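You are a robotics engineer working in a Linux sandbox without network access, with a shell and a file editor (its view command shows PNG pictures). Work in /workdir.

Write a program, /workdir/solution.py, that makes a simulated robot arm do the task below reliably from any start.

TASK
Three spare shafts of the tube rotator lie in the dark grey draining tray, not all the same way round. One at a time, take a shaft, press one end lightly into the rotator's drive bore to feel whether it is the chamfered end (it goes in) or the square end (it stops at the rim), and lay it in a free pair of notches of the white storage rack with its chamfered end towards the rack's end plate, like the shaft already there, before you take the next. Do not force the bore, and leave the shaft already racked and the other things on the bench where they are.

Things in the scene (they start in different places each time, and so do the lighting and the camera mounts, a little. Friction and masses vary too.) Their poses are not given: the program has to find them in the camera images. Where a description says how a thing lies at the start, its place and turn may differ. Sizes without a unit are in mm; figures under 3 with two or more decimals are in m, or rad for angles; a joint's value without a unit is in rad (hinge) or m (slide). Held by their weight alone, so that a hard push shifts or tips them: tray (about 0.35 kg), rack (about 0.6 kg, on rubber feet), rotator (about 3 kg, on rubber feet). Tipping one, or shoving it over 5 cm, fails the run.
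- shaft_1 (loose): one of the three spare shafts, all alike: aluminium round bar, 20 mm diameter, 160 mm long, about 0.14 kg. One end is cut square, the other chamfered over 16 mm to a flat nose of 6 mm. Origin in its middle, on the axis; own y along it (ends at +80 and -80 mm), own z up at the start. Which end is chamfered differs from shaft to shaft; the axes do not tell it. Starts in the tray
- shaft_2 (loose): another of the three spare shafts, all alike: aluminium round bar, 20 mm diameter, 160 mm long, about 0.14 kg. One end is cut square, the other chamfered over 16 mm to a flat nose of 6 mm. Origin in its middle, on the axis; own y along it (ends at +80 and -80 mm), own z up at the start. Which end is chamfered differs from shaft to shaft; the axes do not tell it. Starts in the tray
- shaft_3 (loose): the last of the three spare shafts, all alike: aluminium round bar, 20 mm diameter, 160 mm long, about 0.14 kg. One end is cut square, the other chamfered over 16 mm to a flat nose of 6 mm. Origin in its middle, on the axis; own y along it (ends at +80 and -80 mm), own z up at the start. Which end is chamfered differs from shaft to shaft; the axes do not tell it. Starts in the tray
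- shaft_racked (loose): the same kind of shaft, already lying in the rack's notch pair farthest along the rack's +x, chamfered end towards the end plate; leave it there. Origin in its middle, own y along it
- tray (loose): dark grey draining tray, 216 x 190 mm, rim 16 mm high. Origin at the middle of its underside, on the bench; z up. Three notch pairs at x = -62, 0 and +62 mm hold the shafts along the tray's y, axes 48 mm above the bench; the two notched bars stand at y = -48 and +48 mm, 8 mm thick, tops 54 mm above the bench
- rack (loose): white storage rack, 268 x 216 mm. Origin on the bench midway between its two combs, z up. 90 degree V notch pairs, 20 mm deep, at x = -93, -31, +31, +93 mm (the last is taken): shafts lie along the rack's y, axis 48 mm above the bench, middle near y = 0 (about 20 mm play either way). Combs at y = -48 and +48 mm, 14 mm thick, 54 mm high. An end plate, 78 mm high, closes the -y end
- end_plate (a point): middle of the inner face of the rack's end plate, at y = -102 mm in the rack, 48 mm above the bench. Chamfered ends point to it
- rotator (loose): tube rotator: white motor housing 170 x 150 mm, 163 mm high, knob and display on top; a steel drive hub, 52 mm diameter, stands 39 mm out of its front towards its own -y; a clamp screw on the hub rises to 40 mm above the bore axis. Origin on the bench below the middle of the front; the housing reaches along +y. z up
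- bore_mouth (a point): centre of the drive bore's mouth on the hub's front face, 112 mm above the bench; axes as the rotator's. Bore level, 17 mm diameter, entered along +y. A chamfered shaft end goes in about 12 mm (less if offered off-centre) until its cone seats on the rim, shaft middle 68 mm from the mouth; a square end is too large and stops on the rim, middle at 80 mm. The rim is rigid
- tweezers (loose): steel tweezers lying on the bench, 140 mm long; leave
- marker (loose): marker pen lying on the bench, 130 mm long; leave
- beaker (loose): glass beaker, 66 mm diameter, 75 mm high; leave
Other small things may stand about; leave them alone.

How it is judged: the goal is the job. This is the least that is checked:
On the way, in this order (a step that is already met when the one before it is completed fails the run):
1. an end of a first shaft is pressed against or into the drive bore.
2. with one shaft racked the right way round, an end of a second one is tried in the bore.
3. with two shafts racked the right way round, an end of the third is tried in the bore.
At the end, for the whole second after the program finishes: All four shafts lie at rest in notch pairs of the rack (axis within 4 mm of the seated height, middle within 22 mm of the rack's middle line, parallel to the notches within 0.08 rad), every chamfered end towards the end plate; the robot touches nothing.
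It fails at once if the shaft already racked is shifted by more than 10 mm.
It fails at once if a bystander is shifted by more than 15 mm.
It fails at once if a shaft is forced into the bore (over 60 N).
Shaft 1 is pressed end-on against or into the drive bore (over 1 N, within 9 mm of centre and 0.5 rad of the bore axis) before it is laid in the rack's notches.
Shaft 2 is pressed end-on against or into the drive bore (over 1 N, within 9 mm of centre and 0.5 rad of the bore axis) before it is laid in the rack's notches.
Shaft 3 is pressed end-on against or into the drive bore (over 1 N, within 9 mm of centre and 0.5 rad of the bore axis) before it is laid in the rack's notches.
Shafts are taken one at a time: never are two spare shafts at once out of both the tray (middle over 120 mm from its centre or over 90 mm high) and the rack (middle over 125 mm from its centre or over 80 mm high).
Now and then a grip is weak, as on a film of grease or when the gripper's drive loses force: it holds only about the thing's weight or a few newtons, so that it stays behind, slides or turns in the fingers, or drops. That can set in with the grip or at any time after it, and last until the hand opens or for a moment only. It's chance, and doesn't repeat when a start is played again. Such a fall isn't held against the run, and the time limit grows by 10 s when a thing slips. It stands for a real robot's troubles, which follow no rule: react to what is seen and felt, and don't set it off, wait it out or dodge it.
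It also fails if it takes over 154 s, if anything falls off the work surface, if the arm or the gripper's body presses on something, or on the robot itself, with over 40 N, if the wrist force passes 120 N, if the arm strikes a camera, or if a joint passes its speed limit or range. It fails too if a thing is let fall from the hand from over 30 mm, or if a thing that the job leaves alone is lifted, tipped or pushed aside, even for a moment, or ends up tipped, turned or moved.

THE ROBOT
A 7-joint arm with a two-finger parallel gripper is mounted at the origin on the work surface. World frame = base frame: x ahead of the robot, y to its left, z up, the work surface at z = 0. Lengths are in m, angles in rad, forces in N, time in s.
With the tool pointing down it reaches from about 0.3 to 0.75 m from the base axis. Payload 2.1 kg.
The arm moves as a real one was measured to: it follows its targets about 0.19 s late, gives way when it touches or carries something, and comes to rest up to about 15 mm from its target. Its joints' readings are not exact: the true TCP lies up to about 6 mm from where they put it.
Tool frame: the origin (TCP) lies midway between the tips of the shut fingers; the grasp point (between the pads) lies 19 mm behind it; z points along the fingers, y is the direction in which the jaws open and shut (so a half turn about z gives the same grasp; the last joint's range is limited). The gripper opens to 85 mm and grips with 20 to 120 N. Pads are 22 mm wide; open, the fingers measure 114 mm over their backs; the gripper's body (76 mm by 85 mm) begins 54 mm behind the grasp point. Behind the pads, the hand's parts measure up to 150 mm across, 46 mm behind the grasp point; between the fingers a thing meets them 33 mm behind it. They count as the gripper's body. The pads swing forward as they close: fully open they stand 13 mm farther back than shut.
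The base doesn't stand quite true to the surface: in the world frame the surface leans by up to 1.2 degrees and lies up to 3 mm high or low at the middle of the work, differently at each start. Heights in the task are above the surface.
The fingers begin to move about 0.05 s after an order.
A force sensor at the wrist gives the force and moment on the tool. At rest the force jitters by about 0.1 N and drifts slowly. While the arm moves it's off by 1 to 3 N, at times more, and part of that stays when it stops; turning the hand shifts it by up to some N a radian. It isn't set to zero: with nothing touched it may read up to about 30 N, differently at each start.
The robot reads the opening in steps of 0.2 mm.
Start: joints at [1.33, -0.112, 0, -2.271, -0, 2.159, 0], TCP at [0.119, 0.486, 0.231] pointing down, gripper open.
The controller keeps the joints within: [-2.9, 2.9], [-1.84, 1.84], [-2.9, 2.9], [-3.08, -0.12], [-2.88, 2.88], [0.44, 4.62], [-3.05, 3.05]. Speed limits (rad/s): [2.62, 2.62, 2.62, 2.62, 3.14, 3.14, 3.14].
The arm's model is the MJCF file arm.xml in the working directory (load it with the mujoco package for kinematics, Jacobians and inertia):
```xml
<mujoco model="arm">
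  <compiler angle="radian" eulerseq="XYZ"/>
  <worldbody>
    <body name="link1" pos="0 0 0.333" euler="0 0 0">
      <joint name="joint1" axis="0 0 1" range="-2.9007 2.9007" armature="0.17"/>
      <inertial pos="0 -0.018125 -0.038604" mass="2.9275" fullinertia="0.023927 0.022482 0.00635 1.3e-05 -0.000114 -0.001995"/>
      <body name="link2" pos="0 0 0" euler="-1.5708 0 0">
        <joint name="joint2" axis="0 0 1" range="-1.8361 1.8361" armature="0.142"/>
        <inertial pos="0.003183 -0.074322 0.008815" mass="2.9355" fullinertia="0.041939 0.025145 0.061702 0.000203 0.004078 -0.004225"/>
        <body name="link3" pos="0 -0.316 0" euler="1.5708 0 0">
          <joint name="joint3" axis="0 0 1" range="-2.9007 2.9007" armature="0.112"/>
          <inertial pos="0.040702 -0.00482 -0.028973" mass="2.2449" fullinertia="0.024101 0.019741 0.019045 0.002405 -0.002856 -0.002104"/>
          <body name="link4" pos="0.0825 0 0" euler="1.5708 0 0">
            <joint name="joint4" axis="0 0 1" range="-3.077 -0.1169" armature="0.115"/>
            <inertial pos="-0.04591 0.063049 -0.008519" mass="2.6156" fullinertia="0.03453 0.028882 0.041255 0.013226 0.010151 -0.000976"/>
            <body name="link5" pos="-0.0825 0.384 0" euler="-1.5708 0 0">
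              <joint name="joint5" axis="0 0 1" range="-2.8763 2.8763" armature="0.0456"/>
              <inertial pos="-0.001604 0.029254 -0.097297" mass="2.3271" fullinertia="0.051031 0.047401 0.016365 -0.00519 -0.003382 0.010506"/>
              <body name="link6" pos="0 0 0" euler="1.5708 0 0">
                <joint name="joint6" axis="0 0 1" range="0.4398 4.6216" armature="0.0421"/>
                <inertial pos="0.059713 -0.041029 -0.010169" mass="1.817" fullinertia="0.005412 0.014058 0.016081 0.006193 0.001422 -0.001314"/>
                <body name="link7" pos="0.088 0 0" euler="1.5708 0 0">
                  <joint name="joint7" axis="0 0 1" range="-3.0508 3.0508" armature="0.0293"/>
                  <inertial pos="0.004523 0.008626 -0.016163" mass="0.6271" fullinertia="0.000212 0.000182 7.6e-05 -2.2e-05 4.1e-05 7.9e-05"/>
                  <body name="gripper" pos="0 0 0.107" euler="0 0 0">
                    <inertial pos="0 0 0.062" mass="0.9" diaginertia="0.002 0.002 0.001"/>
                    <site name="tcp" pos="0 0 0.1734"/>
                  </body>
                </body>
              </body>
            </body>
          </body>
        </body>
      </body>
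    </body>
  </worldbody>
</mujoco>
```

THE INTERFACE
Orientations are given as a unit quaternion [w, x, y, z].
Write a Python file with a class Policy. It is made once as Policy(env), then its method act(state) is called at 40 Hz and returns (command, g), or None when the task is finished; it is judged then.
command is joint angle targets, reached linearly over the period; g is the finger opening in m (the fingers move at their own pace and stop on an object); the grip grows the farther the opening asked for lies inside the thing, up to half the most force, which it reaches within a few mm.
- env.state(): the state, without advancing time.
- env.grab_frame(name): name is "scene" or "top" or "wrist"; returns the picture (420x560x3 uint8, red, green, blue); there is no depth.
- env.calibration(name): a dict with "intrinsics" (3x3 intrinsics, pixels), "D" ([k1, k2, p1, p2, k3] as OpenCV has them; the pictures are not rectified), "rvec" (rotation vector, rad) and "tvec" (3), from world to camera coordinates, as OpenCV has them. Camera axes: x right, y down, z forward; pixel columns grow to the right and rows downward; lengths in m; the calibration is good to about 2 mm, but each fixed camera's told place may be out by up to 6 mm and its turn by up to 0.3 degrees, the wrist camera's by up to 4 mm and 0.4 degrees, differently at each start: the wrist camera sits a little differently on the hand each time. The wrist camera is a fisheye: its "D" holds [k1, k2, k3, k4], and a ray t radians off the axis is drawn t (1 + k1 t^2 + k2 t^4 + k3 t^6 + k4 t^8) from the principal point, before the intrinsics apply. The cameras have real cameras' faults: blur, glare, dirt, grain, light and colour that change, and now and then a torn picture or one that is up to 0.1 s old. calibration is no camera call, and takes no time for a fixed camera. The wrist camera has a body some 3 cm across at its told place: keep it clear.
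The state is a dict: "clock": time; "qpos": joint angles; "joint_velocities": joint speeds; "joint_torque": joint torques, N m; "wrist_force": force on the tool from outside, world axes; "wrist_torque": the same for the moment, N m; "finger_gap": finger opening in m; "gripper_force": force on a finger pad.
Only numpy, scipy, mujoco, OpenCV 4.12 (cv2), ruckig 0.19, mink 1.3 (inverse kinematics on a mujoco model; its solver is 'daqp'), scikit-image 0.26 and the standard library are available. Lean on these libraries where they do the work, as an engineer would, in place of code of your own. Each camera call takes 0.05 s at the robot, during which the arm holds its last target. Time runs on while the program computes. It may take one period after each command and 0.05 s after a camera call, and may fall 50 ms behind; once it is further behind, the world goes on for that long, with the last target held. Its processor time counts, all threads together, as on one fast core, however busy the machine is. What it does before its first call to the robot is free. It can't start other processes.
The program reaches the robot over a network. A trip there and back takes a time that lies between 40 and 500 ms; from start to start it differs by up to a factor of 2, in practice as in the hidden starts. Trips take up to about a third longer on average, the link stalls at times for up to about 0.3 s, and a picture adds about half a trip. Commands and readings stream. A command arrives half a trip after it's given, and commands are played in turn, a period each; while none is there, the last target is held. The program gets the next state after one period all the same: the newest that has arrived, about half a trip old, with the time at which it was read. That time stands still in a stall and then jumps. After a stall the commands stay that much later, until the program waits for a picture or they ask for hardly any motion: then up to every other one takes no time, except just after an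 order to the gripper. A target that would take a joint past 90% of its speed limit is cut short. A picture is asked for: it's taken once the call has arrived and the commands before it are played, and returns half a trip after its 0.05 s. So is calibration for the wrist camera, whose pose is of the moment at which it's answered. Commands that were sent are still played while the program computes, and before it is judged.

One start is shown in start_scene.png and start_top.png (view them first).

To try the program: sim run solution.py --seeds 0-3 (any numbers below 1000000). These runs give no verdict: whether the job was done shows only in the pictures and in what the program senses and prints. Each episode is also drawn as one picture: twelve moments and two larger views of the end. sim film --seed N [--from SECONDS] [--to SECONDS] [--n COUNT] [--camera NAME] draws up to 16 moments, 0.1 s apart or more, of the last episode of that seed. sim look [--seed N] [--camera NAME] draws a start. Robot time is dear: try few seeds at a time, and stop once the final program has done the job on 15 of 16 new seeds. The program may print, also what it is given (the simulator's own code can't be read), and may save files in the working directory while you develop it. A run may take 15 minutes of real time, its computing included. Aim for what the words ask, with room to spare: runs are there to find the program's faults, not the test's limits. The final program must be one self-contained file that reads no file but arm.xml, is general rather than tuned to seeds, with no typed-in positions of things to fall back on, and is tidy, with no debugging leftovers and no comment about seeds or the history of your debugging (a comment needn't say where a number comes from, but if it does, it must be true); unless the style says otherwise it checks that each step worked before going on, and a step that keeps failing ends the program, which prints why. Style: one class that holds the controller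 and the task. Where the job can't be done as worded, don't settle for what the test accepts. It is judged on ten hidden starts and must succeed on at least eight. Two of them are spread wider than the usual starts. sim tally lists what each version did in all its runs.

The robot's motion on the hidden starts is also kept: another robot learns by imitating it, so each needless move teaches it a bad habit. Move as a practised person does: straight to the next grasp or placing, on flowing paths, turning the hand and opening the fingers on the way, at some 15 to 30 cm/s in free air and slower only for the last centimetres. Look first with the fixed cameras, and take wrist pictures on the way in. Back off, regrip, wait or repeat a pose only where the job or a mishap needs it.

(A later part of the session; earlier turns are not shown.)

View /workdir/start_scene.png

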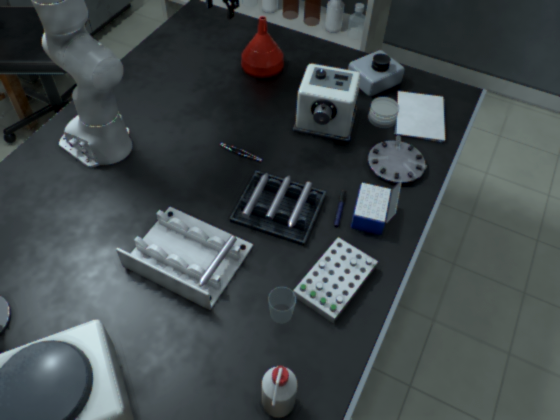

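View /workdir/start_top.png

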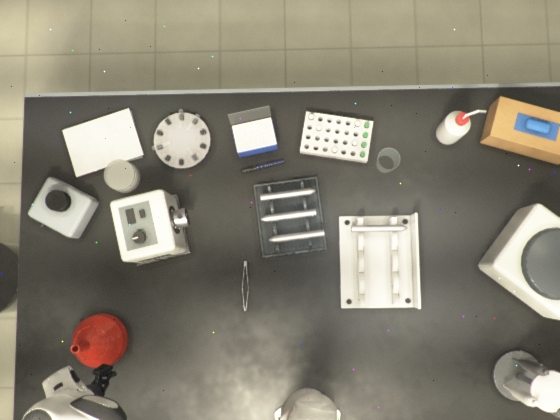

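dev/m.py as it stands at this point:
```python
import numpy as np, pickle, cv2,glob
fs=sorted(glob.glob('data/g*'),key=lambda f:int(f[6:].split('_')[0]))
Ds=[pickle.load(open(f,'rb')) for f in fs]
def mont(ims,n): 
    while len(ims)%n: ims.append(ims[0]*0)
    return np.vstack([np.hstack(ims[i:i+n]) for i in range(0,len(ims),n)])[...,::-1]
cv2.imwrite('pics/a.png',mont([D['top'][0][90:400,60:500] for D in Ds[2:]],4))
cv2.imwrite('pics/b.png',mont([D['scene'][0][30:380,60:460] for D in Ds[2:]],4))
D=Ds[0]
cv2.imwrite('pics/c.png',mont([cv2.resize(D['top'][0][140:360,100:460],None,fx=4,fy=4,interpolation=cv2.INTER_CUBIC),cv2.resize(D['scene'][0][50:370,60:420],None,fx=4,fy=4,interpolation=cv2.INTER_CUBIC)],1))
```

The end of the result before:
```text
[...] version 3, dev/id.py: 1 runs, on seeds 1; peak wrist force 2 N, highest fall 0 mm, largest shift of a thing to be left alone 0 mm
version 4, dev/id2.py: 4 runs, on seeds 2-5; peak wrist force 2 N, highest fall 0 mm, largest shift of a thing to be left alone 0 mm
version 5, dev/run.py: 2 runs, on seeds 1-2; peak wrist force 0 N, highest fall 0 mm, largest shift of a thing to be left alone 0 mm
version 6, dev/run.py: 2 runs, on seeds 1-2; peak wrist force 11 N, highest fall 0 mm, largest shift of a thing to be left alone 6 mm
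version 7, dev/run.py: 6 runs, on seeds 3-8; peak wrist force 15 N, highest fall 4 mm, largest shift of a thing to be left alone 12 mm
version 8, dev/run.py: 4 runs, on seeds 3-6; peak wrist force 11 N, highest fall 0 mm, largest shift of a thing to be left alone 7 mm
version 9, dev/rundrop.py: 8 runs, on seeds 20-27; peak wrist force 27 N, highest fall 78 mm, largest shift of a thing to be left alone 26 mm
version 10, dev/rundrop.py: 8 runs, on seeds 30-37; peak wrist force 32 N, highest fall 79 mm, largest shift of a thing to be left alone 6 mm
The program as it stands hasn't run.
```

```bash
cd /workdir && grep -n -i -E "seed|shift|tag| tray |grasp" dev/last.txt | head -120
```

```text
1:seed 30: ran (49.38 s, 0.39 s of it while the program computed)
5: survey tray [ 0.499 -0.026 0. 3.073 0. 0. ] 0.6378
8: 5.3 tray [ 501.6 -30.461 -4.447 6217.712 0. 0. ] 0.55 (ahead=(-0.0004), aside=(0.0004), plain=np.True_, taper=(0.5173))
9: 7.1 grasp [-0.051 0.083 1.045 0.669 -0.666 -0.089] 0.0184 60.5889
15: 20.9 tray [ 501.078 -30.19 -4.062 6214.04 0. 0. ] 0.52 (ahead=(0.0095), aside=(0.0002), plain=np.False_, taper=(0.9324))
16: 22.5 grasp [-0.476 -0.602 0.817 0.819 -0.568 0.698] 0.0184 60.5273
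20: 32.4 grasp [ 0.365 -0.104 1.36 2.669 2.216 -1.01 ] 0.0183 58.6129
21: 35.6 tray [ 499.71 -29.653 -3.862 6208.474 0. 0. ] 0.47 (ahead=(0.0045), aside=(-2.1081e-05), plain=np.False_, taper=(0.4977))
22: 37.2 grasp [-0.696 -0.344 0.785 1.04 -0.843 0.776] 0.0184 58.3984
26: tag 406_2
27:seed 31: ran (79.41 s, 0.82 s of it while the program computed)
31: survey tray [ 0.563 -0.012 0. 2.854 0. 0. ] 0.7238
34: 6.4 tray [ 570.386 -17.493 0.356 -298.974 0. 0. ] 0.46 (ahead=(-0.0084), aside=(0.0021), plain=np.False_, taper=(0.5956))
35: 8.3 grasp [-1.466 -0.118 0.467 1.188 1.358 3.091] 0.0183 58.4854
44: 17.0 grasp [ 0.938 -0.328 2.352 1.075 -0.761 -2.91 ] 0.0183 58.3335
47: 22.9 tray [ 573.442 -17.916 -0.168 -299.28 0. 0. ] 0.44 (ahead=(0.0040), aside=(0.0024), plain=np.True_, taper=(0.5962))
48: 24.6 grasp [-1.45 -0.911 0.474 1.535 1.498 3.194] 0.0183 59.8328
54: 40.1 tray [ 573.104 -17.861 -1.044 -303.321 0. 0. ] 0.39 (ahead=(-0.0049), aside=(0.0016), plain=np.True_, taper=(0.6222))
55: 42.1 grasp [-1.066 0.276 0.419 -1.763 -0.229 2.128] 0.0183 58.3990
58: 48.1 tray [ 574.433 -18.057 -1.044 -305.417 0. 0. ] 0.40 (ahead=(-0.0019), aside=(0.0018), plain=np.True_, taper=(0.5585))
59: 50.0 grasp [-0.47 0.152 0.052 1.61 1.299 1.294] 0.0183 58.4903
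63: 64.2 tray [ 573.278 -17.613 -1.209 -306.705 0. 0. ] 0.44 (ahead=(0.0020), aside=(0.0005), plain=np.True_, taper=(0.8478))
64: 66.0 grasp [-1.269 -0.408 0.642 0.783 -0.503 1.866] 0.0183 58.4291
68: tag 404_33
69:seed 32: ran (75.08 s, 0.68 s of it while the program computed)
72: survey tray [ 0.474 -0.094 0. 0.051 0. 0. ] 0.7240
76: 6.2 tray [ 479.902 -105.937 2.053 42.249 0. 0. ] 0.69 (ahead=(0.0160), aside=(0.0003), plain=np.False_, taper=(0.9221))
77: 8.2 grasp [ 0.109 -0.58 1.328 2.475 1.393 -1.42 ] 0.0183 57.9555
83: 23.4 tray [ 479.369 -104.9 1.304 45.035 0. 0. ] 0.70 (ahead=(-0.0074), aside=(0.0003), plain=np.True_, taper=(0.5336))
84: 25.3 grasp [-0.058 0.658 0.957 0.908 -0.703 -0.809] 0.0183 59.1570
88: 40.0 tray [ 477.434 -104.725 1.15 42.165 0. 0. ] 0.63 (ahead=(0.0145), aside=(-0.0007), plain=np.False_, taper=(0.5210))
89: 42.0 grasp [ 0.149 -0.847 1.517 0.923 -0.98 0.518] 0.0183 58.4133
99: 53.1 grasp [ 0.348 -0.843 1.993 0.929 -1.569 -1.821] 0.0177 60.1714
102: 59.1 tray [ 476.584 -104.792 1.144 39.562 0. 0. ] 0.62 (ahead=(0.0105), aside=(-0.0008), plain=np.False_, taper=(0.5812))
103: 60.9 grasp [-0.241 -0.436 0.984 1.729 0.038 0.1 ] 0.0183 58.4376
107: tag 418_17
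108:seed 33: ran (79.25 s, 0.78 s of it while the program computed)
113: survey tray [ 0.504 -0.025 0. 2.808 0. 0. ] 0.7128
115: 5.9 tray [ 509.305 -27.71 -0.939 5941.506 0. 0. ] 0.50 (ahead=(-0.0014), aside=(0.0028), plain=np.True_, taper=(0.8814))
116: 7.9 grasp [-0.562 0.027 0.906 0.857 -0.605 0.945] 0.0183 58.5387
119: 11.8 tray [ 509.433 -26.955 -1.75 5937.082 0. 0. ] 0.49 (ahead=(-0.0009), aside=(0.0029), plain=np.True_, taper=(0.8635))
120: 13.8 grasp [-0.121 -1.013 0.616 -0.203 -0.823 0.522] 0.0183 60.2617
130: 26.7 grasp [ 0.372 -1.427 1.44 1.04 1.142 0.178] 0.0177 59.7644
133: 32.1 tray [ 513.914 -28.495 -1.076 5939.967 0. 0. ] 0.50 (ahead=(0.0020), aside=(0.0027), plain=np.True_, taper=(0.7270))
134: 34.0 grasp [-0.773 -0.41 1.684 0.303 -0.555 2.091] 0.0183 58.4665
140: 47.6 tray [ 513.278 -27.695 -1.87 5938.259 0. 0. ] 0.56 (ahead=(-0.0124), aside=(0.0022), plain=np.True_, taper=(0.5015))
141: 49.5 grasp [-0.504 0.41 0.662 0.269 -0.877 1.369] 0.0183 58.5350
145: 63.7 tray [ 511.512 -26.561 -2.193 5933.076 0. 0. ] 0.49 (ahead=(-0.0109), aside=(0.0015), plain=np.True_, taper=(0.5773))
146: 65.6 grasp [-0.65 0.503 0.651 0.298 -0.913 1.486] 0.0184 58.4793
150: tag 422_15
151:seed 34: ran (73.08 s, 0.68 s of it while the program computed)
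154: survey tray [ 0.528 -0.066 0. 0.148 0. 0. ] 0.7148
158: 6.4 tray [531.644 -70.676 -3.012 141.315 0. 0. ] 0.67 (ahead=(-0.0054), aside=(0.0008), plain=np.True_, taper=(1.1285))
159: 8.3 grasp [ 0.337 0.145 1.3 1.386 0.683 -1.527] 0.0183 59.5620
165: 22.4 tray [531.907 -70.114 -4.07 140.592 0. 0. ] 0.59 (ahead=(-0.0084), aside=(0.0007), plain=np.True_, taper=(0.6162))
166: 24.2 grasp [-0.554 0.231 0.7 1.511 0.388 0.409] 0.0184 60.2620
176: 36.1 grasp [ 1.972 -0.647 2.309 -0.574 -1.047 -3.906] 0.0181 48.9251
179: 41.8 tray [532.542 -70.276 -4.132 142.016 0. 0. ] 0.57 (ahead=(0.0160), aside=(0.0003), plain=np.False_, taper=(0.4021))
180: 43.7 grasp [-0.68 -0.457 0.664 2.256 0.716 0.656] 0.0184 60.2509
184: 57.7 tray [531.318 -70.262 -4.171 133.872 0. 0. ] 0.54 (ahead=(-0.0029), aside=(9.7876e-05), plain=np.False_, taper=(0.4847))
185: 59.6 grasp [-0.661 0.153 1.077 2.612 0.671 0.08 ] 0.0183 58.5375
189: tag 403_30
190:seed 35: ran (70.33 s, 0.62 s of it while the program computed)
194: survey tray [0.516 0.048 0. 0.248 0. 0. ] 0.7669
197: 5.1 tray [ 520.877 42.937 -3.131 6532.387 0. 0. ] 0.47 (ahead=(-0.0014), aside=(0.0008), plain=np.True_, taper=(0.5379))
198: 6.8 grasp [-0.082 -0.321 1.164 0.783 0.295 -0.718] 0.0184 58.4322
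208: 17.9 grasp [ 4.514 -2.161 4.666 -3.719 -4.287 -6.058] 0.0181 50.0645
211: 22.8 tray [ 521.174 43.138 -3.432 6524.771 0. 0. ] 0.49 (ahead=(0.0100), aside=(0.0007), plain=np.False_, taper=(0.4962))
212: 24.3 grasp [-0.146 -1.101 0.907 0.786 0.246 -0.31 ] 0.0184 58.4307
218: 38.2 tray [ 519.674 42.483 -3.231 6529.65 0. 0. ] 0.50 (ahead=(0.0060), aside=(-0.0005), plain=np.True_, taper=(0.4203))
219: 39.9 grasp [-0.335 -0.955 0.82 1.852 0.739 -0. ] 0.0184 60.7611
223: 52.6 tray [ 517.439 42.201 -3.376 6522.422 0. 0. ] 0.45 (ahead=(-0.0054), aside=(8.2935e-05), plain=np.True_, taper=(1.0428))
224: 54.2 grasp [-0.578 0.008 0.73 0.421 -0.968 0.215] 0.0184 58.4636
227: 56.9 tray [ 515.702 41.924 -3.376 6524.148 0. 0. ] 0.47 (ahead=(-0.0059), aside=(-0.0001), plain=np.True_, taper=(1.0287))
228: 58.6 grasp [-0.312 -0.086 1.16 1.294 0.053 0.599] 0.0184 58.3634
232: tag 419_12
233:seed 36: ran (51.07 s, 0.41 s of it while the program computed)
236: survey tray [0.549 0.058 0. 0.146 0. 0. ] 0.7790
240: 5.3 tray [553.558 52.335 -0.119 142.481 0. 0. ] 0.59 (ahead=(0.0145), aside=(-0.0003), plain=np.True_, taper=(0.6578))
241: 7.0 grasp [-0.682 -1.309 1.01 1.039 0.606 1.294] 0.0183 58.4912
247: 20.8 tray [552.978 52.68 -0.857 142.59 0. 0. ] 0.52 (ahead=(0.0030), aside=(-0.0013), plain=np.True_, taper=(1.0906))
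248: 22.6 grasp [-0.595 -0.711 1.377 0.539 -1.044 0.35 ] 0.0184 58.4855
252: 35.2 tray [552.067 52.631 -0.392 139.166 0. 0. ] 0.54 (ahead=(0.0050), aside=(-0.0009), plain=np.True_, taper=(0.5854))
253: 36.9 grasp [-0.593 -1.024 0.548 1.504 0.458 0.846] 0.0184 58.5400
257: 47.6 grasp [1.576 1.865 1.073 1.597 2.656 1.427] 0.0173 60.5114
258: tag 421_34
259:seed 37: ran (127.45 s, 2.28 s of it while the program computed)
263: survey tray [ 0.521 -0.091 0. 0.281 0. 0. ] 0.8330
266: 6.2 tray [ 519.048 -98.85 -4. 6555.02 0. 0. ] 0.77 (ahead=(-0.0084), aside=(0.0004), plain=np.True_, taper=(0.6344))
267: 8.4 grasp [ 0.89 0.463 2.15 2.344 0.367 -1.732] 0.0183 58.4792
273: 23.7 tray [ 519.688 -98.44 -4.225 6554.825 0. 0. ] 0.76 (ahead=(0.0100), aside=(0.0002), plain=np.False_, taper=(1.2194))
274: 25.5 grasp [-0.214 -0.028 0.881 1.343 -0.433 -1.014] 0.0184 58.5020
278: 38.5 tray [ 518.066 -98.576 -4.535 6550.75 0. 0. ] 0.68 (ahead=(0.0075), aside=(-0.0005), plain=np.False_, taper=(0.5709))
279: 40.3 grasp [-0.417 -0.125 0.867 1.353 -0.523 -0.738] 0.0184 58.4020
290: 65.7 grasp [0.672 0.685 1.114 1.383 4.598 0.139] 0.0080 2.0765
298: 82.8 grasp [0.629 0.572 1.017 1.513 4.052 0.405] 0.0080 0.0
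305: 91.7 grasp [ 1.15 0.515 1.375 1.275 4.031 -0.439] 0.0080 2.1372
313: 108.2 grasp [ 1.14 0.77 1.98 1.533 3.809 -0.285] 0.0080 1.8002
321: 124.8 grasp [ 1.046 -0.113 1.636 0.679 3.441 1.09 ] 0.0080 0.0
323: tag 401_34
324:seed 30 drawn, picture: /workdir/pics/film_53_30.png
325:seed 31 drawn, picture: /workdir/pics/film_53_31.png
326:seed 32 drawn, picture: /workdir/pics/film_53_32.png
327:seed 33 drawn, picture: /workdir/pics/film_53_33.png
328:seed 34 drawn, picture: /workdir/pics/film_53_34.png
329:seed 35 drawn, picture: /workdir/pics/film_53_35.png
330:seed 36 drawn, picture: /workdir/pics/film_53_36.png
331:seed 37 drawn, picture: /workdir/pics/film_53_37.png
```

```bash
cd /workdir && sim film --help | head -20; for s in 3 4 5 6; do sim film --seed $s --camera top --n 2; done
```

```text
usage: sim film [-h] [--seed SEED] [--from START] [--to STOP] [--n N]
                [--camera CAMERA]

options:
  -h, --help       show this help message and exit
  --seed SEED
  --from START
  --to STOP
  --n N
  --camera CAMERA
picture: /workdir/pics/part_1_3.png
picture: /workdir/pics/part_2_4.png
picture: /workdir/pics/part_3_5.png
picture: /workdir/pics/part_4_6.png
```

```bash
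cd /workdir && python -c "
import cv2,numpy as np
ims=[]
for n in ['1_3','2_4','3_5','4_6']:
    a=cv2.imread(f'pics/part_{n}.png');print(a.shape);ims.append(a)
cv2.imwrite('pics/a.png',np.vstack(ims))"
```

View /workdir/pics/part_1_3.png

```text
(450, 1200, 3)
(450, 1200, 3)
(450, 1200, 3)
(450, 1200, 3)
```

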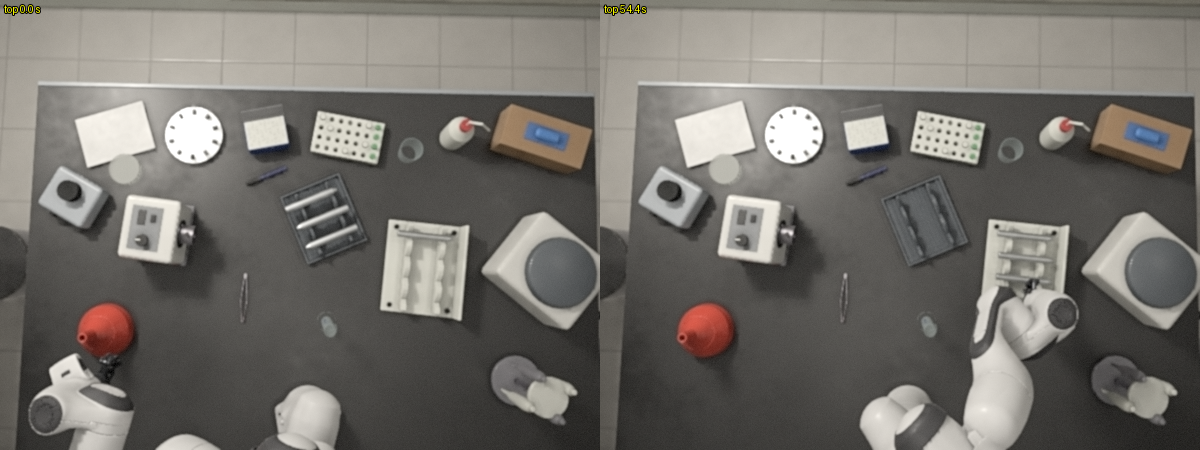

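```bash
cd /workdir && python -c "
import cv2,numpy as np
ims=[]
for n in ['1_3','2_4','3_5','4_6']:
    a=cv2.imread(f'pics/part_{n}.png',0);l,r=a[:,:600],a[:,600:]
    d=np.clip(128+3*(r.astype(int)-l),0,255).astype(np.uint8)
    ims.append(cv2.resize(d[110:370,80:520],None,fx=2,fy=2,interpolation=cv2.INTER_CUBIC))
cv2.imwrite('pics/a.png',np.vstack([np.hstack(ims[:2]),np.hstack(ims[2:])]))"
```

View /workdir/pics/a.png

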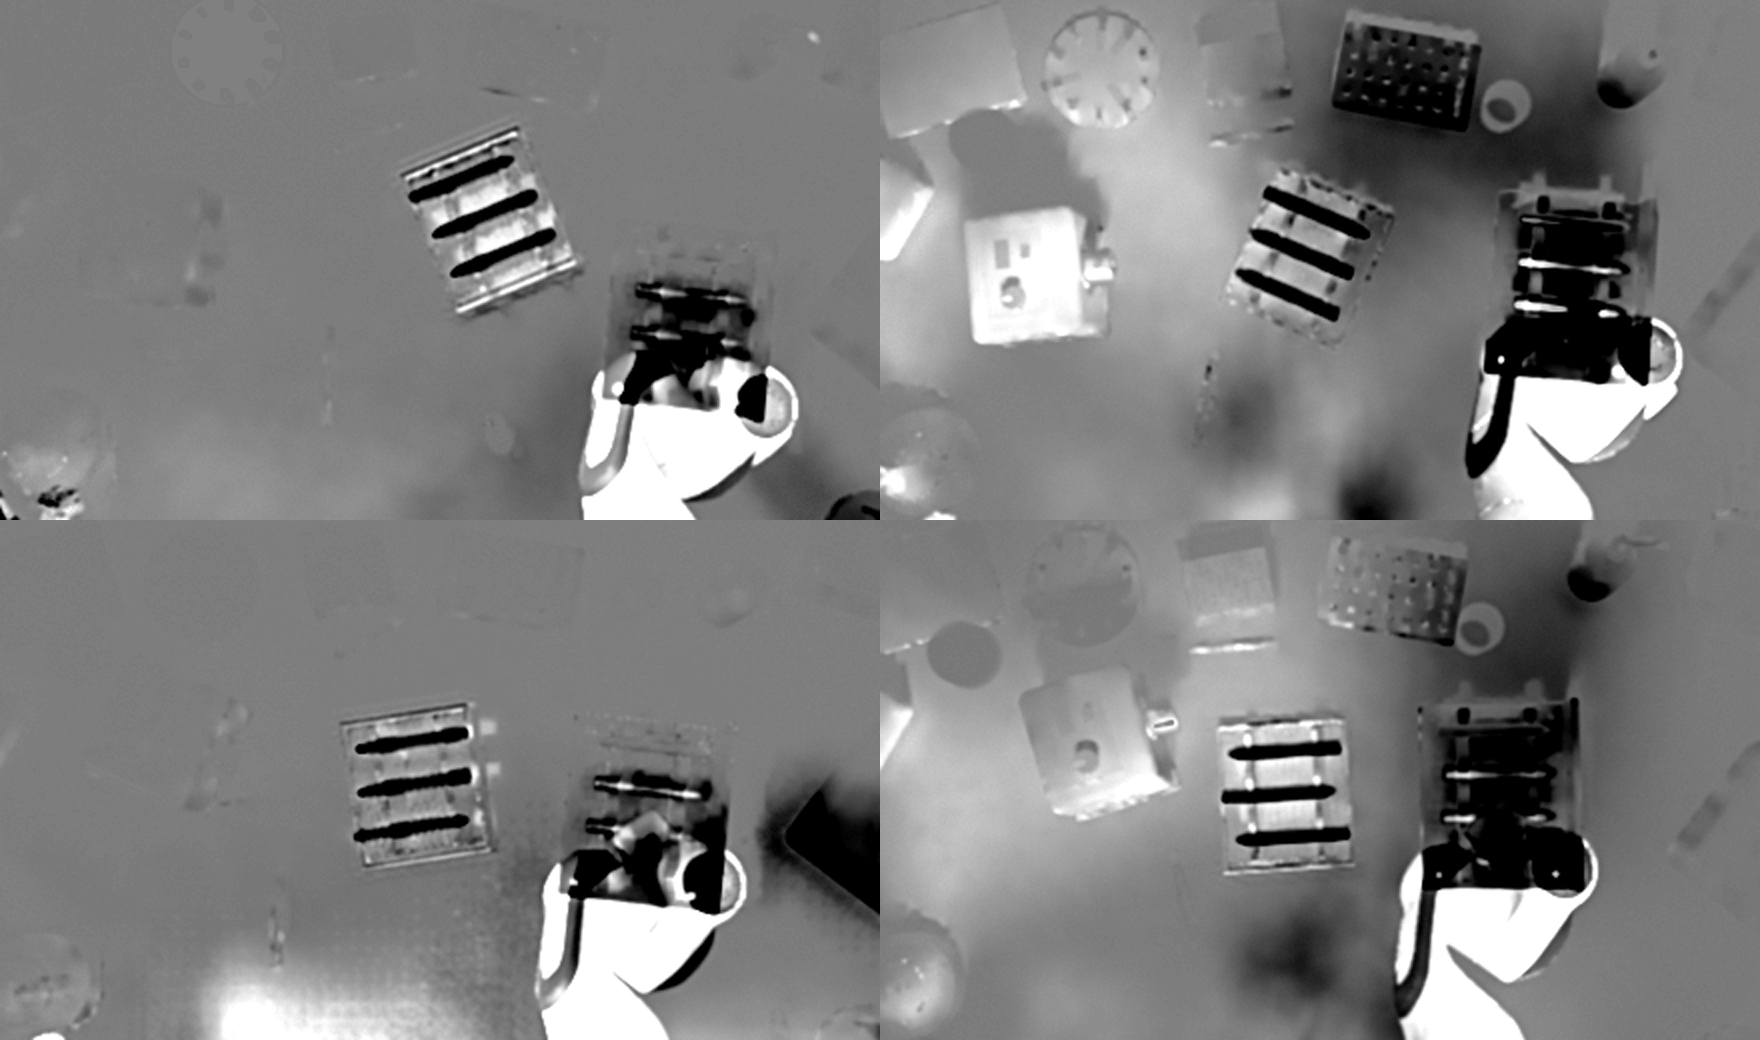

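```bash
cd /workdir/dev && cat lib.py | head -30; cat > lift.py <<'E'
from lib import *
import sys
np.set_printoptions(precision=1,suppress=True,linewidth=200)
for t in sys.argv[1:]:
    D=load(t);P=S.Policy(None);P.level=D['level'];L=D['log']
    g=np.array([l[0]['finger_gap'] for l in L])
    for i in np.flatnonzero((g[:-1]>=.021)&(g[1:]<.021)):
        h0=P.hand(L[i-14][0]);R=turn(h0)
        if h0[2]<.035 or h0[1]<-.2: continue
        f0=L[i-14][0]['wrist_force']
        print(t,'t %.1f'%L[i][0]['clock'])
        rows=[np.r_[1e3*L[k][0]['finger_gap'],1e3*R.T@(P.hand(L[k][0])-h0)[:3],R.T@(L[k][0]['wrist_force']-f0)] for k in range(i-12,i+44,2)]
        rows=np.array(rows)
        for n,c in zip(['gap','y','z','Fy'],[0,2,3,5]): print('  %3s'%n,' '.join('%5.1f'%v for v in rows[:,c]))
E
cd .. && PYTHONPATH=dev python dev/lift.py 419_12 418_17 421_34
```

```text
import sys,glob,pickle,time;sys.path[:0]=['dev','.']
from solution import *
import solution as S
np.set_printoptions(precision=2,suppress=True,linewidth=200)
def V(p):
    v=make_view(p['im'],p['lens'],p['rotation'],p['eye'],p['clear']);v.im=p['im'];return v
def over(v,models,s=2,g=.75):
    im=cv2.resize((255*(v.im[...,::-1]/255)**g).astype('u1'),None,fx=s,fy=s,interpolation=cv2.INTER_CUBIC)
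    for m in models:
        p,n,seen=draw(v,m)
        for a in p[seen]: cv2.circle(im,tuple(np.round(((a+.5)*s-.5)*8).astype(int).tolist()),6,(0,0,255),-1,cv2.LINE_AA,3)
    return im
def mont(ims,n): 
    ims=list(ims)
    while len(ims)%n: ims.append(ims[0]*0)
    return np.vstack([np.hstack(ims[i:i+n]) for i in range(0,len(ims),n)])
def load(t): return pickle.load(open('data/r_%s.pkl'%t,'rb'))
Traceback (most recent call last):
  File "/workdir/dev/lift.py", line 1, in <module>
    from lib import *
  File "/workdir/dev/lib.py", line 2, in <module>
    from solution import *
  File "/workdir/solution.py", line 14, in <module>
    import cv2
ModuleNotFoundError: No module named 'cv2'
```

```bash
cd /workdir && echo $PYTHONPATH; python dev/lift.py 419_12 418_17 421_34
```

```text
419_12 t 6.8
  gap  45.9  45.9  45.9  45.9  43.6  36.4  22.7  18.5  18.5  18.5  18.5  18.5  18.5  18.5  18.5  18.5  18.5  18.5  18.5  18.5  18.5  18.5  18.5  18.5  18.5  18.5  18.5  18.5
    y  -0.1  -0.2  -0.2  -0.2  -0.1   0.0   0.0  -0.4  -0.4  -0.4  -0.4  -0.4  -0.4  -0.4  -0.4  -0.4  -0.4  -0.4  -0.4  -0.4  -0.4  -0.5  -0.7  -1.0  -1.2  -1.2  -1.3  -1.6
    z  -4.0  -6.1  -7.8  -8.5  -9.2  -9.5  -9.5  -9.3  -9.3  -9.3  -9.4  -9.3  -9.3  -9.3  -9.3  -9.3  -9.3  -9.3  -9.3  -8.9  -7.4  -4.3  -0.2   6.3  14.0  22.3  30.7  38.8
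   Fy   0.1  -0.5  -0.3  -0.6  -0.6  -0.6  -3.5   1.2   1.3   1.2   1.0   1.0   1.2   1.0   1.3   1.1   1.2   1.2   1.1  -0.1   0.2  -0.2  -0.6  -0.2   0.0  -1.1  -0.7  -0.1
419_12 t 10.3
  gap  18.5  22.7  23.1  23.1  23.1  23.1  21.6  15.9   9.0   8.1   8.1   8.1   8.1   8.1   8.1   8.1   8.1   8.1   8.1   8.1   8.1   8.1   8.1   8.1   8.1   8.1   8.1   8.1
    y   0.4   0.8   1.1   1.1   1.1   1.0   0.8   0.8   0.7   0.8   0.8   0.7   0.6   0.5   0.5   0.7   0.9   1.6   1.9   2.0   2.0   2.0   2.0   2.0   2.0   2.0   2.0   2.0
    z   0.1   0.3   1.8   2.3   2.7   3.0   3.0   3.0   3.0   2.9   2.8   2.8   2.9   3.2   3.4   3.7   4.2   4.5   4.5   4.5   4.5   4.5   4.5   4.5   4.5   4.5   4.5   4.5
   Fy  -1.2  -1.1  -1.4  -1.6  -1.6  -1.5  -1.4  -1.8  -1.6  -1.7  -1.3  -1.6  -1.8  -1.3  -1.3  -1.1  -1.8  -1.4  -1.1  -1.5  -1.5  -1.5  -1.6  -1.7  -1.5  -1.7  -1.6  -1.7
419_12 t 24.3
  gap  45.9  45.9  44.7  37.7  30.2  24.0  22.7  18.5  18.5  18.5  18.5  18.5  18.5  18.5  18.5  18.5  18.5  18.5  18.5  18.5  18.5  18.5  18.5  18.5  18.5  18.5  18.5  18.5
    y   0.0   0.0   0.0   0.1   0.1   0.1   0.1  -0.2  -0.2  -0.2  -0.2  -0.2  -0.2  -0.2  -0.2  -0.2  -0.2  -0.2  -0.2  -0.2  -0.4  -0.8  -1.3  -1.6  -1.5  -1.4  -1.3  -1.4
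    z  -2.0  -3.4  -4.1  -4.3  -4.3  -4.3  -4.3  -4.2  -4.2  -4.2  -4.2  -4.2  -4.2  -4.2  -4.2  -4.2  -4.2  -4.2  -4.2  -2.6   0.3   6.0  12.3  19.3  28.0  35.6  43.0  47.6
   Fy  -0.6  -0.6  -0.6  -0.6  -1.1  -0.9  -0.9   0.2   0.6   0.5   0.4   0.5   0.5   0.4   0.5   0.4   0.5   0.5  -0.3  -0.9  -1.5  -1.6  -2.7  -1.3  -1.7  -1.1  -0.4  -1.1
419_12 t 39.9
  gap  45.9  45.9  45.9  39.0  32.8  28.9  21.4  18.5  18.5  18.5  18.5  18.5  18.5  18.5  18.5  18.5  18.5  18.5  18.5  18.5  18.5  18.5  18.5  18.5  18.5  18.5  18.5  18.5
    y   0.0   0.1   0.1   0.1   0.1   0.1   0.1  -0.2  -0.2  -0.2  -0.2  -0.2  -0.2  -0.2  -0.2  -0.2  -0.2  -0.2  -0.2  -0.3  -0.3  -0.6  -0.9  -1.2  -1.3  -1.4  -1.3  -1.5
    z  -1.9  -4.1  -6.0  -8.0  -8.0  -8.0  -8.0  -7.8  -7.8  -7.8  -7.8  -7.8  -7.8  -7.8  -7.8  -7.8  -7.8  -7.8  -7.7  -7.3  -4.5  -0.4   5.2   9.7  13.3  20.9  28.8  41.5
   Fy   1.1  -0.3   0.1   0.5  -0.1   0.2  -3.0   0.2   0.6   0.8   0.9   0.8   0.8   0.5   0.7   0.8   0.7   0.7   0.6   0.1   0.8   0.3   0.3   0.7  -1.0  -0.5   0.2   0.0
419_12 t 54.2
  gap  45.9  45.9  45.9  44.7  36.4  28.9  21.4  18.5  18.5  18.5  18.5  18.5  18.5  19.4  19.8  19.8  19.8  19.8  19.8  19.8  19.8  19.8  19.8  19.8  16.1   8.8   8.1   8.1
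    y   0.1   0.2   0.3   0.3   0.4   0.4   0.3   0.2   0.2   0.2   0.2   0.2   0.2   0.2   0.2   0.2   0.2   0.2   0.1   0.1   0.1   0.0   0.0  -0.1  -0.3  -0.6  -1.1  -1.5
    z  -2.4  -4.1  -5.7  -6.5  -6.8  -6.8  -6.7  -6.6  -6.6  -6.6  -6.6  -6.6  -6.6  -6.6  -6.6  -6.6  -6.6  -6.6  -6.1  -5.2  -5.2  -3.3   0.9   6.9  24.7  31.8  37.7  42.5
   Fy  -0.4  -0.7  -0.4  -0.7  -0.5  -0.6  -1.3   0.3  -0.1  -0.1  -0.1  -0.1  -0.3  -1.1  -0.5  -0.5  -0.6  -0.7   0.1   0.2   0.2   0.4   0.1   2.1   1.2  -0.1  -0.9  -0.7
419_12 t 58.5
  gap  45.9  45.9  45.9  42.5  37.7  30.2  22.7  18.5  18.5  18.5  18.5  18.5  18.5  18.5  18.5  18.5  18.5  18.5  18.5  18.5  18.5  18.5  18.5  18.5  18.5  18.5  18.5  18.5
    y  -0.1  -0.1   0.2   0.3   0.5   0.5   0.5   0.4   0.4   0.4   0.4   0.4   0.4   0.4   0.4   0.4   0.4   0.4   0.2   0.1  -0.1  -0.4  -0.6  -0.7  -0.8  -0.8  -0.7  -0.8
    z  -2.5  -4.6  -9.1  -9.9 -10.2 -10.3 -10.3 -10.2 -10.3 -10.2 -10.3 -10.3 -10.3 -10.3 -10.3 -10.2 -10.2 -10.3  -9.7  -8.3  -6.3  -2.9   1.8   6.8  13.8  21.5  29.5  37.2
   Fy  -0.1  -0.3  -0.2  -0.3  -0.3  -0.2  -3.3  -0.4   0.2   0.2   0.1   0.2   0.1   0.4   0.4   0.2   0.1   0.3  -0.4  -0.3  -0.2  -1.0   0.4  -0.0   0.3   1.2   1.4   0.4
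418_17 t 8.2
  gap  45.9  45.9  45.9  43.6  36.4  28.9  21.4  18.3  18.3  18.3  18.3  18.3  18.3  18.3  18.3  18.3  18.3  18.3  18.3  18.3  18.3  18.3  18.3  18.3  18.3  18.3  18.3  18.3
    y  -0.0  -0.0  -0.0   0.0   0.2   0.3  -0.3  -0.6  -0.6  -0.6  -0.6  -0.6  -0.6  -0.6  -0.6  -0.6  -0.6  -0.6  -0.6  -0.6  -0.6  -0.6  -0.6  -0.6  -0.6  -0.5  -0.5  -0.5
    z  -2.2  -3.4  -3.8  -4.7  -5.1  -5.1  -4.9  -4.7  -4.7  -4.7  -4.7  -4.7  -4.7  -4.7  -4.7  -4.7  -4.7  -4.7  -4.7  -4.7  -4.7  -4.7  -4.7  -4.7  -4.6  -4.0  -2.3  -2.3
   Fy  -0.5  -0.4  -0.3   0.1   0.4   0.2  -1.4   1.6   1.5   1.6   1.6   1.9   1.5   1.6   1.7   1.6   1.7   1.6   1.6   1.7   1.8   1.6   1.7   1.7   0.7   0.3   1.0   1.0
418_17 t 25.2
  gap  45.9  45.9  45.9  45.9  45.9  40.1  32.8  18.3  18.3  18.3  18.3  18.3  18.3  18.3  18.3  18.3  18.3  18.3  18.3  18.3  18.3  18.3  18.3  18.3  18.3  18.3  18.3  18.3
    y   0.1   0.2   0.2   0.2   0.3   0.4   0.4   0.1   0.1   0.1   0.1   0.1   0.1   0.1   0.1   0.1   0.1   0.1   0.1   0.1   0.1   0.0  -0.0  -0.3  -0.6  -0.7  -0.9  -0.9
    z  -3.5  -6.3  -8.8 -10.5 -11.5 -12.0 -12.0 -11.8 -11.8 -11.8 -11.8 -11.8 -11.8 -11.8 -11.8 -11.8 -11.8 -11.8 -11.8 -11.8 -11.8 -10.9  -9.0  -6.0  -1.6   1.2   7.5  12.2
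   Fy   0.3  -0.8  -0.3  -0.3  -0.1   0.4   0.4   1.2   1.3   1.5   1.5   1.4   1.4   1.5   1.4   1.5   1.4   1.5   1.5   1.4   1.2   0.9  -0.3  -0.3  -0.1  -0.1  -0.0  -0.8
418_17 t 41.9
  gap  45.9  45.9  45.9  41.4  34.0  27.8  22.7  18.3  18.3  18.3  18.3  18.3  18.3  18.3  18.3  18.3  18.3  18.3  18.3  18.3  18.3  18.3  18.3  18.3  18.3  18.3  18.3  18.3
    y  -0.1   0.2   0.4   0.6   1.0   1.1   1.1   0.9   0.9   0.8   0.9   0.9   0.9   0.8   0.9   0.9   0.9   0.9   0.9   0.8   0.9   0.8   0.7   0.6   0.4   0.3   0.2   0.1
    z  -1.9  -5.4  -7.2  -8.4  -9.1  -9.2  -9.2  -9.1  -9.1  -9.0  -9.0  -9.1  -9.1  -9.0  -9.1  -9.1  -9.1  -9.1  -9.1  -9.1  -9.1  -9.0  -8.8  -8.0  -6.6  -4.4   3.5   9.8
   Fy   0.0   0.3   0.4  -0.2   0.2   0.4   0.1   0.8   1.4   1.5   1.3   1.3   1.3   1.3   1.3   1.3   1.2   1.2   1.3   1.3   1.3   1.1  -0.0   0.4   0.2  -0.3  -0.4   0.1
418_17 t 46.2
  gap  23.1  23.1  23.1  23.1  23.1  23.1  23.1  17.0   9.7   8.1   8.1   8.1   8.1   8.1   8.1   8.1   8.1   8.1   8.1   8.1   8.1   8.1   8.1   8.1   8.1   8.1   8.1   8.1
    y   0.0   0.0   0.0   1.8   2.1   3.2   5.2   8.2  12.4  19.6  19.6  34.4  41.2  48.1  48.1  53.9  61.0  68.2  75.4  82.7  97.2 104.5 111.7 118.6 123.8 129.2 133.8 137.5
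    z   0.0   0.0   0.0   1.2   1.4   1.9   2.2   2.3   2.2   1.9   1.9   1.2   1.0   0.9   0.9   0.8   0.8   0.9   0.9   1.1   1.4   1.5   1.7   1.8   1.9   2.0   2.1   2.2
   Fy   0.0   0.0   0.0   0.8   0.4  -0.4  -0.4   1.2   0.6  -1.9  -1.9  -1.8   0.2   1.9   1.9   0.1   0.9   0.6   1.3   1.0  -1.3  -0.8  -1.0   1.3   0.7   1.1   0.0   0.0
418_17 t 60.8
  gap  45.9  45.9  45.9  45.9  40.1  32.8  25.3  18.3  18.3  18.3  18.3  18.3  18.3  18.3  18.3  18.3  18.3  18.3  18.3  18.3  18.3  18.3  18.3  18.3  18.3  18.3  18.3  18.3
    y   0.1   0.1   0.2   0.3   0.5   0.5   0.5   0.2   0.2   0.2   0.2   0.3   0.2   0.3   0.2   0.2   0.2   0.2   0.2   0.2   0.2   0.2   0.2   0.2   0.2   0.1   0.1  -0.0
    z  -1.5  -1.5  -3.4  -4.7  -5.3  -5.4  -5.4  -5.2  -5.2  -5.2  -5.2  -5.2  -5.2  -5.2  -5.2  -5.2  -5.2  -5.2  -5.2  -5.2  -5.2  -5.2  -5.2  -5.2  -5.2  -4.6  -3.6  -1.0
   Fy   0.6   0.6   0.5   0.5   0.6   1.0   0.6   1.2   1.1   1.1   1.1   1.2   1.3   1.3   1.3   1.4   1.3   1.2   1.2   1.3   1.3   1.2   1.2   1.2   1.2   0.7  -0.0  -0.5
421_34 t 7.0
  gap  45.9  45.9  45.9  43.6  36.4  30.2  24.0  18.3  18.3  18.3  18.3  18.3  18.3  18.3  18.3  18.3  18.3  18.3  18.3  18.3  18.3  18.3  18.3  18.3  18.3  18.3  18.3  18.3
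    y  -0.1  -0.1  -0.0   0.0   0.1   0.1   0.1   0.3   0.2   0.2   0.2   0.2   0.2   0.2   0.2   0.2   0.2   0.2   0.2   0.2   0.1  -0.0  -0.1  -0.3  -0.4  -0.5  -0.8  -1.2
    z  -1.6  -1.8  -2.5  -3.1  -3.3  -3.4  -3.4  -3.4  -3.4  -3.4  -3.4  -3.4  -3.4  -3.4  -3.4  -3.4  -3.4  -3.4  -3.3  -3.3  -3.1  -2.5  -0.9   8.4  15.2  24.3  32.4  40.4
   Fy   0.1  -0.2   0.4   0.3   0.0  -0.3   0.2   0.6   0.9   1.0   1.2   1.1   1.1   1.1   0.9   1.1   1.0   0.9   0.8   0.8   0.6   0.3   0.6   0.2   0.3  -0.2   0.9   0.1
421_34 t 22.6
  gap  45.9  45.9  45.9  45.9  43.6  31.5  24.0  18.5  18.5  18.5  18.5  18.5  18.5  18.5  18.5  18.5  18.5  18.5  18.5  18.3  18.3  18.3  18.3  18.3  18.3  18.3  18.3  18.3
    y  -0.0  -0.1  -0.1  -0.2  -0.2  -0.2  -0.2  -0.2  -0.2  -0.2  -0.2  -0.2  -0.2  -0.2  -0.2  -0.2  -0.2  -0.2  -0.2  -0.2  -0.3  -0.3  -0.3  -0.5  -0.5  -0.6  -0.9  -1.3
    z  -1.4  -2.3  -3.0  -3.8  -4.0  -4.1  -4.1  -4.0  -4.0  -4.0  -4.0  -4.0  -4.0  -4.0  -4.0  -4.0  -4.0  -4.0  -4.0  -3.9  -3.7  -2.9  -1.0   7.4  14.2  21.9  30.2  38.4
   Fy   0.7   0.2   0.4   0.1  -0.0  -0.1  -0.0   2.2   1.1   1.0   1.2   1.0   1.3   1.2   1.0   1.1   1.1   1.1   1.2   0.8   0.0  -0.2  -0.7  -1.3  -0.4   0.4  -0.6   0.1
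421_34 t 36.9
  gap  45.9  45.9  45.9  45.4  39.0  31.5  24.0  18.5  18.5  18.5  18.5  18.5  18.5  18.5  18.5  18.5  18.5  18.5  18.5  18.5  18.5  18.5  18.5  18.5  18.5  18.5  18.5  18.5
    y   0.0   0.1   0.1   0.2   0.2   0.2   0.2   0.0   0.0   0.0   0.0   0.0  -0.0   0.0   0.0   0.0   0.0   0.0   0.0  -0.0  -0.1  -0.1  -0.2  -0.3  -0.4  -0.6  -0.9  -1.3
    z  -1.9  -2.6  -4.1  -5.3  -5.6  -5.6  -5.6  -5.4  -5.4  -5.4  -5.4  -5.4  -5.4  -5.4  -5.4  -5.4  -5.4  -5.4  -5.4  -5.3  -4.9  -3.5   3.2   9.5  16.9  27.8  36.1  43.7
   Fy   0.5   1.1   0.2   0.2   0.3   0.3   0.4   1.4   0.7   0.7   0.8   0.5   0.7   0.8   0.7   0.7   0.7   0.6   0.7   0.8   0.1   0.9  -0.9  -0.5   0.4   0.1   0.7   0.3
```

```bash
cd /workdir && sed -n 279,323p dev/last.txt; cat > dev/t37.py <<'E'
from lib import *
D=load('401_34');p=D['pics']
print([(i,q['kind'],round(q['st']['clock'],1)) for i,q in enumerate(p)])
k=[i for i,q in enumerate(p) if q['st']['clock']>44][:6]
cv2.imwrite('pics/b.png',mont([over(V(p[i]),[],1) for i in k],3))
E
python dev/t37.py
```

View /workdir/pics/b.png

```text
 40.3 grasp [-0.417 -0.125 0.867 1.353 -0.523 -0.738] 0.0184 58.4020
 43.1 rotator [ 580.038 305.876 -4.558 6077.497 0. 0. ] 0.66 [ 0.009 -0. -0.867 -0. 0.524 0. ] (ahead=(-0.0009), aside=(0.0012), plain=np.True_, taper=(0.5580))
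 45.1 PROBE [-0.297 11.468 0.334] [-0.506 -4.338 0.798] [0.57 0.56]
 48.6 dropped [ 0.418 -0.335 0.119 4.449 -0.002 0.006]
 52.1 closer [ 0.5 -0.462 0.018 3.011 0. 0. ] 0.3217 -1.0 False
 52.1 closer [ 0.5 -0.462 0.018 3.011 0. 0. ] 0.3191 -1.0 False
 52.1 closer [ 0.483 -0.449 0.049 3.173 0.401 0. ] 0.3377 -1.0 False
 52.1 closer [ 0.494 -0.449 0.052 3.174 0.419 0. ] 0.3292 -1.0 False
 afar [array([ 0.555, -0.135, 0.059, 0.314, 0. , 0. ]), array([ 0.53 , -0.04 , 0.059, 0.314, 0.017, 0. ]), array([ 0.545, -0.1 , 0.009, 0. , 0. , 0. ])]
 62.6 closer [ 0.545 -0.139 0.059 3.402 0. 0. ] 0.5186 1.0 False
 fallen [ 0.545 -0.139 0.059 3.402 0. 0. ] [0 0 0 0 0 0]
 65.7 grasp [0.672 0.685 1.114 1.383 4.598 0.139] 0.0080 2.0765
 69.1 closer [ 0.519 -0.034 0.048 0.096 -0.471 0. ] 0.4875 1.0 False
 69.1 closer [ 0.512 -0.029 0.027 0.328 0.227 0. ] 0.4883 1.0 False
 69.1 closer [ 0.481 -0.031 0.009 0.259 0. 0. ] 0.5286 1.0 False
 69.1 closer [ 0.481 -0.031 0.009 0.259 0. 0. ] 0.4855 1.0 False
 afar [array([ 0.535, -0.19 , 0.021, 0.209, 0. , 0. ]), array([ 0.565, -0.18 , 0.021, 0.209, -0.017, 0. ]), array([ 0.465, -0.04 , 0.016, 0.314, 0.087, 0. ])]
 79.6 closer [ 0.55 -0.181 0.02 3.399 0. 0. ] 0.5477 1.0 False
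 fallen [ 0.55 -0.181 0.02 3.399 0. 0. ] [-0.012 0. -0.046 0. 0. 0. ]
 82.8 grasp [0.629 0.572 1.017 1.513 4.052 0.405] 0.0080 0.0
 86.1 closer [ 0.472 -0.041 0.009 0.259 0. 0. ] 0.7045 1.0 False
 86.1 closer [ 0.528 -0.026 0.009 0.251 -0. 0. ] 0.7078 1.0 False
 86.1 closer [ 0.491 -0.052 0.059 0.259 -0. 0. ] 0.7532 1.0 False
 86.1 closer [ 0.472 -0.04 0.009 0.257 0. 0. ] 0.7084 1.0 False
 88.5 closer [ 0.487 -0.057 0.059 3.398 0. 0. ] 0.5100 1.0 False
 fallen [ 0.487 -0.057 0.059 3.398 0. 0. ] [0 0 0 0 0 0]
 91.7 grasp [ 1.15 0.515 1.375 1.275 4.031 -0.439] 0.0080 2.1372
 95.0 closer [ 0.49 -0.032 0.009 0.267 0. 0. ] 0.5043 1.0 False
 95.0 closer [ 0.555 -0.155 0.009 0.313 0. 0. ] 0.4721 1.0 False
 95.0 closer [ 0.515 -0.157 0.036 0.166 0.349 0. ] 0.4465 1.0 False
 95.0 closer [ 0.509 -0.148 0.058 0.263 0. 0. ] 0.4350 1.0 False
 afar [array([ 0.555, -0.14 , 0.059, 0.314, 0. , 0. ]), array([ 0.57 , -0.18 , 0.021, 0.209, 0. , 0. ]), array([ 0.47 , -0.04 , 0.015, 0.314, 0.07 , 0. ])]
 104.9 closer [ 0.546 -0.143 0.059 3.404 0. 0. ] 0.4936 1.0 False
 fallen [ 0.546 -0.143 0.059 3.404 0. 0. ] [0 0 0 0 0 0]
 108.2 grasp [ 1.14 0.77 1.98 1.533 3.809 -0.285] 0.0080 1.8002
 111.7 closer [ 0.52 -0.041 0.058 0.258 -0. 0. ] 0.5214 1.0 False
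 111.7 closer [ 0.52 -0.041 0.058 0.258 -0. 0. ] 0.5169 1.0 False
 111.7 closer [ 0.5 -0.046 0.058 0.257 -0. 0. ] 0.5124 1.0 False
 111.7 closer [ 0.519 -0.04 0.056 0.076 -0.524 0. ] 0.4832 1.0 False
 afar [array([ 0.52 , -0.03 , 0.009, 0.209, 0. , 0. ]), array([ 0.48 , -0.04 , 0.009, 0.314, 0. , 0. ]), array([ 0.555, -0.14 , 0.059, 0.314, 0. , 0. ])]
 121.7 closer [ 0.53 -0.022 0.009 3.39 0. 0. ] 0.5793 1.0 False
 fallen [ 0.53 -0.022 0.016 3.39 0.087 0. ] [ 0.024 0. -0.052 0. 0. 0. ]
 124.8 grasp [ 1.046 -0.113 1.636 0.679 3.441 1.09 ] 0.0080 0.0
 Giving up: a shaft could not be taken, tried and racked in six attempts
 tag 401_34
[(0, 'top', 0.6), (1, 'scene', 0.6), (2, 'wrist', 6.2), (3, 'wrist', 11.4), (4, 'wrist', 17.7), (5, 'wrist', 23.7), (6, 'wrist', 28.3), (7, 'wrist', 38.5), (8, 'wrist', 43.1), (9, 'wrist', 52.1), (10, 'top', 56.1), (11, 'scene', 56.1), (12, 'wrist', 62.6), (13, 'wrist', 69.1), (14, 'top', 73.0), (15, 'scene', 73.0), (16, 'wrist', 79.6), (17, 'wrist', 86.1), (18, 'wrist', 88.5), (19, 'wrist', 95.0), (20, 'top', 98.4), (21, 'scene', 98.4), (22, 'wrist', 104.9), (23, 'wrist', 111.7), (24, 'top', 115.5), (25, 'scene', 115.5), (26, 'wrist', 121.7)]
```

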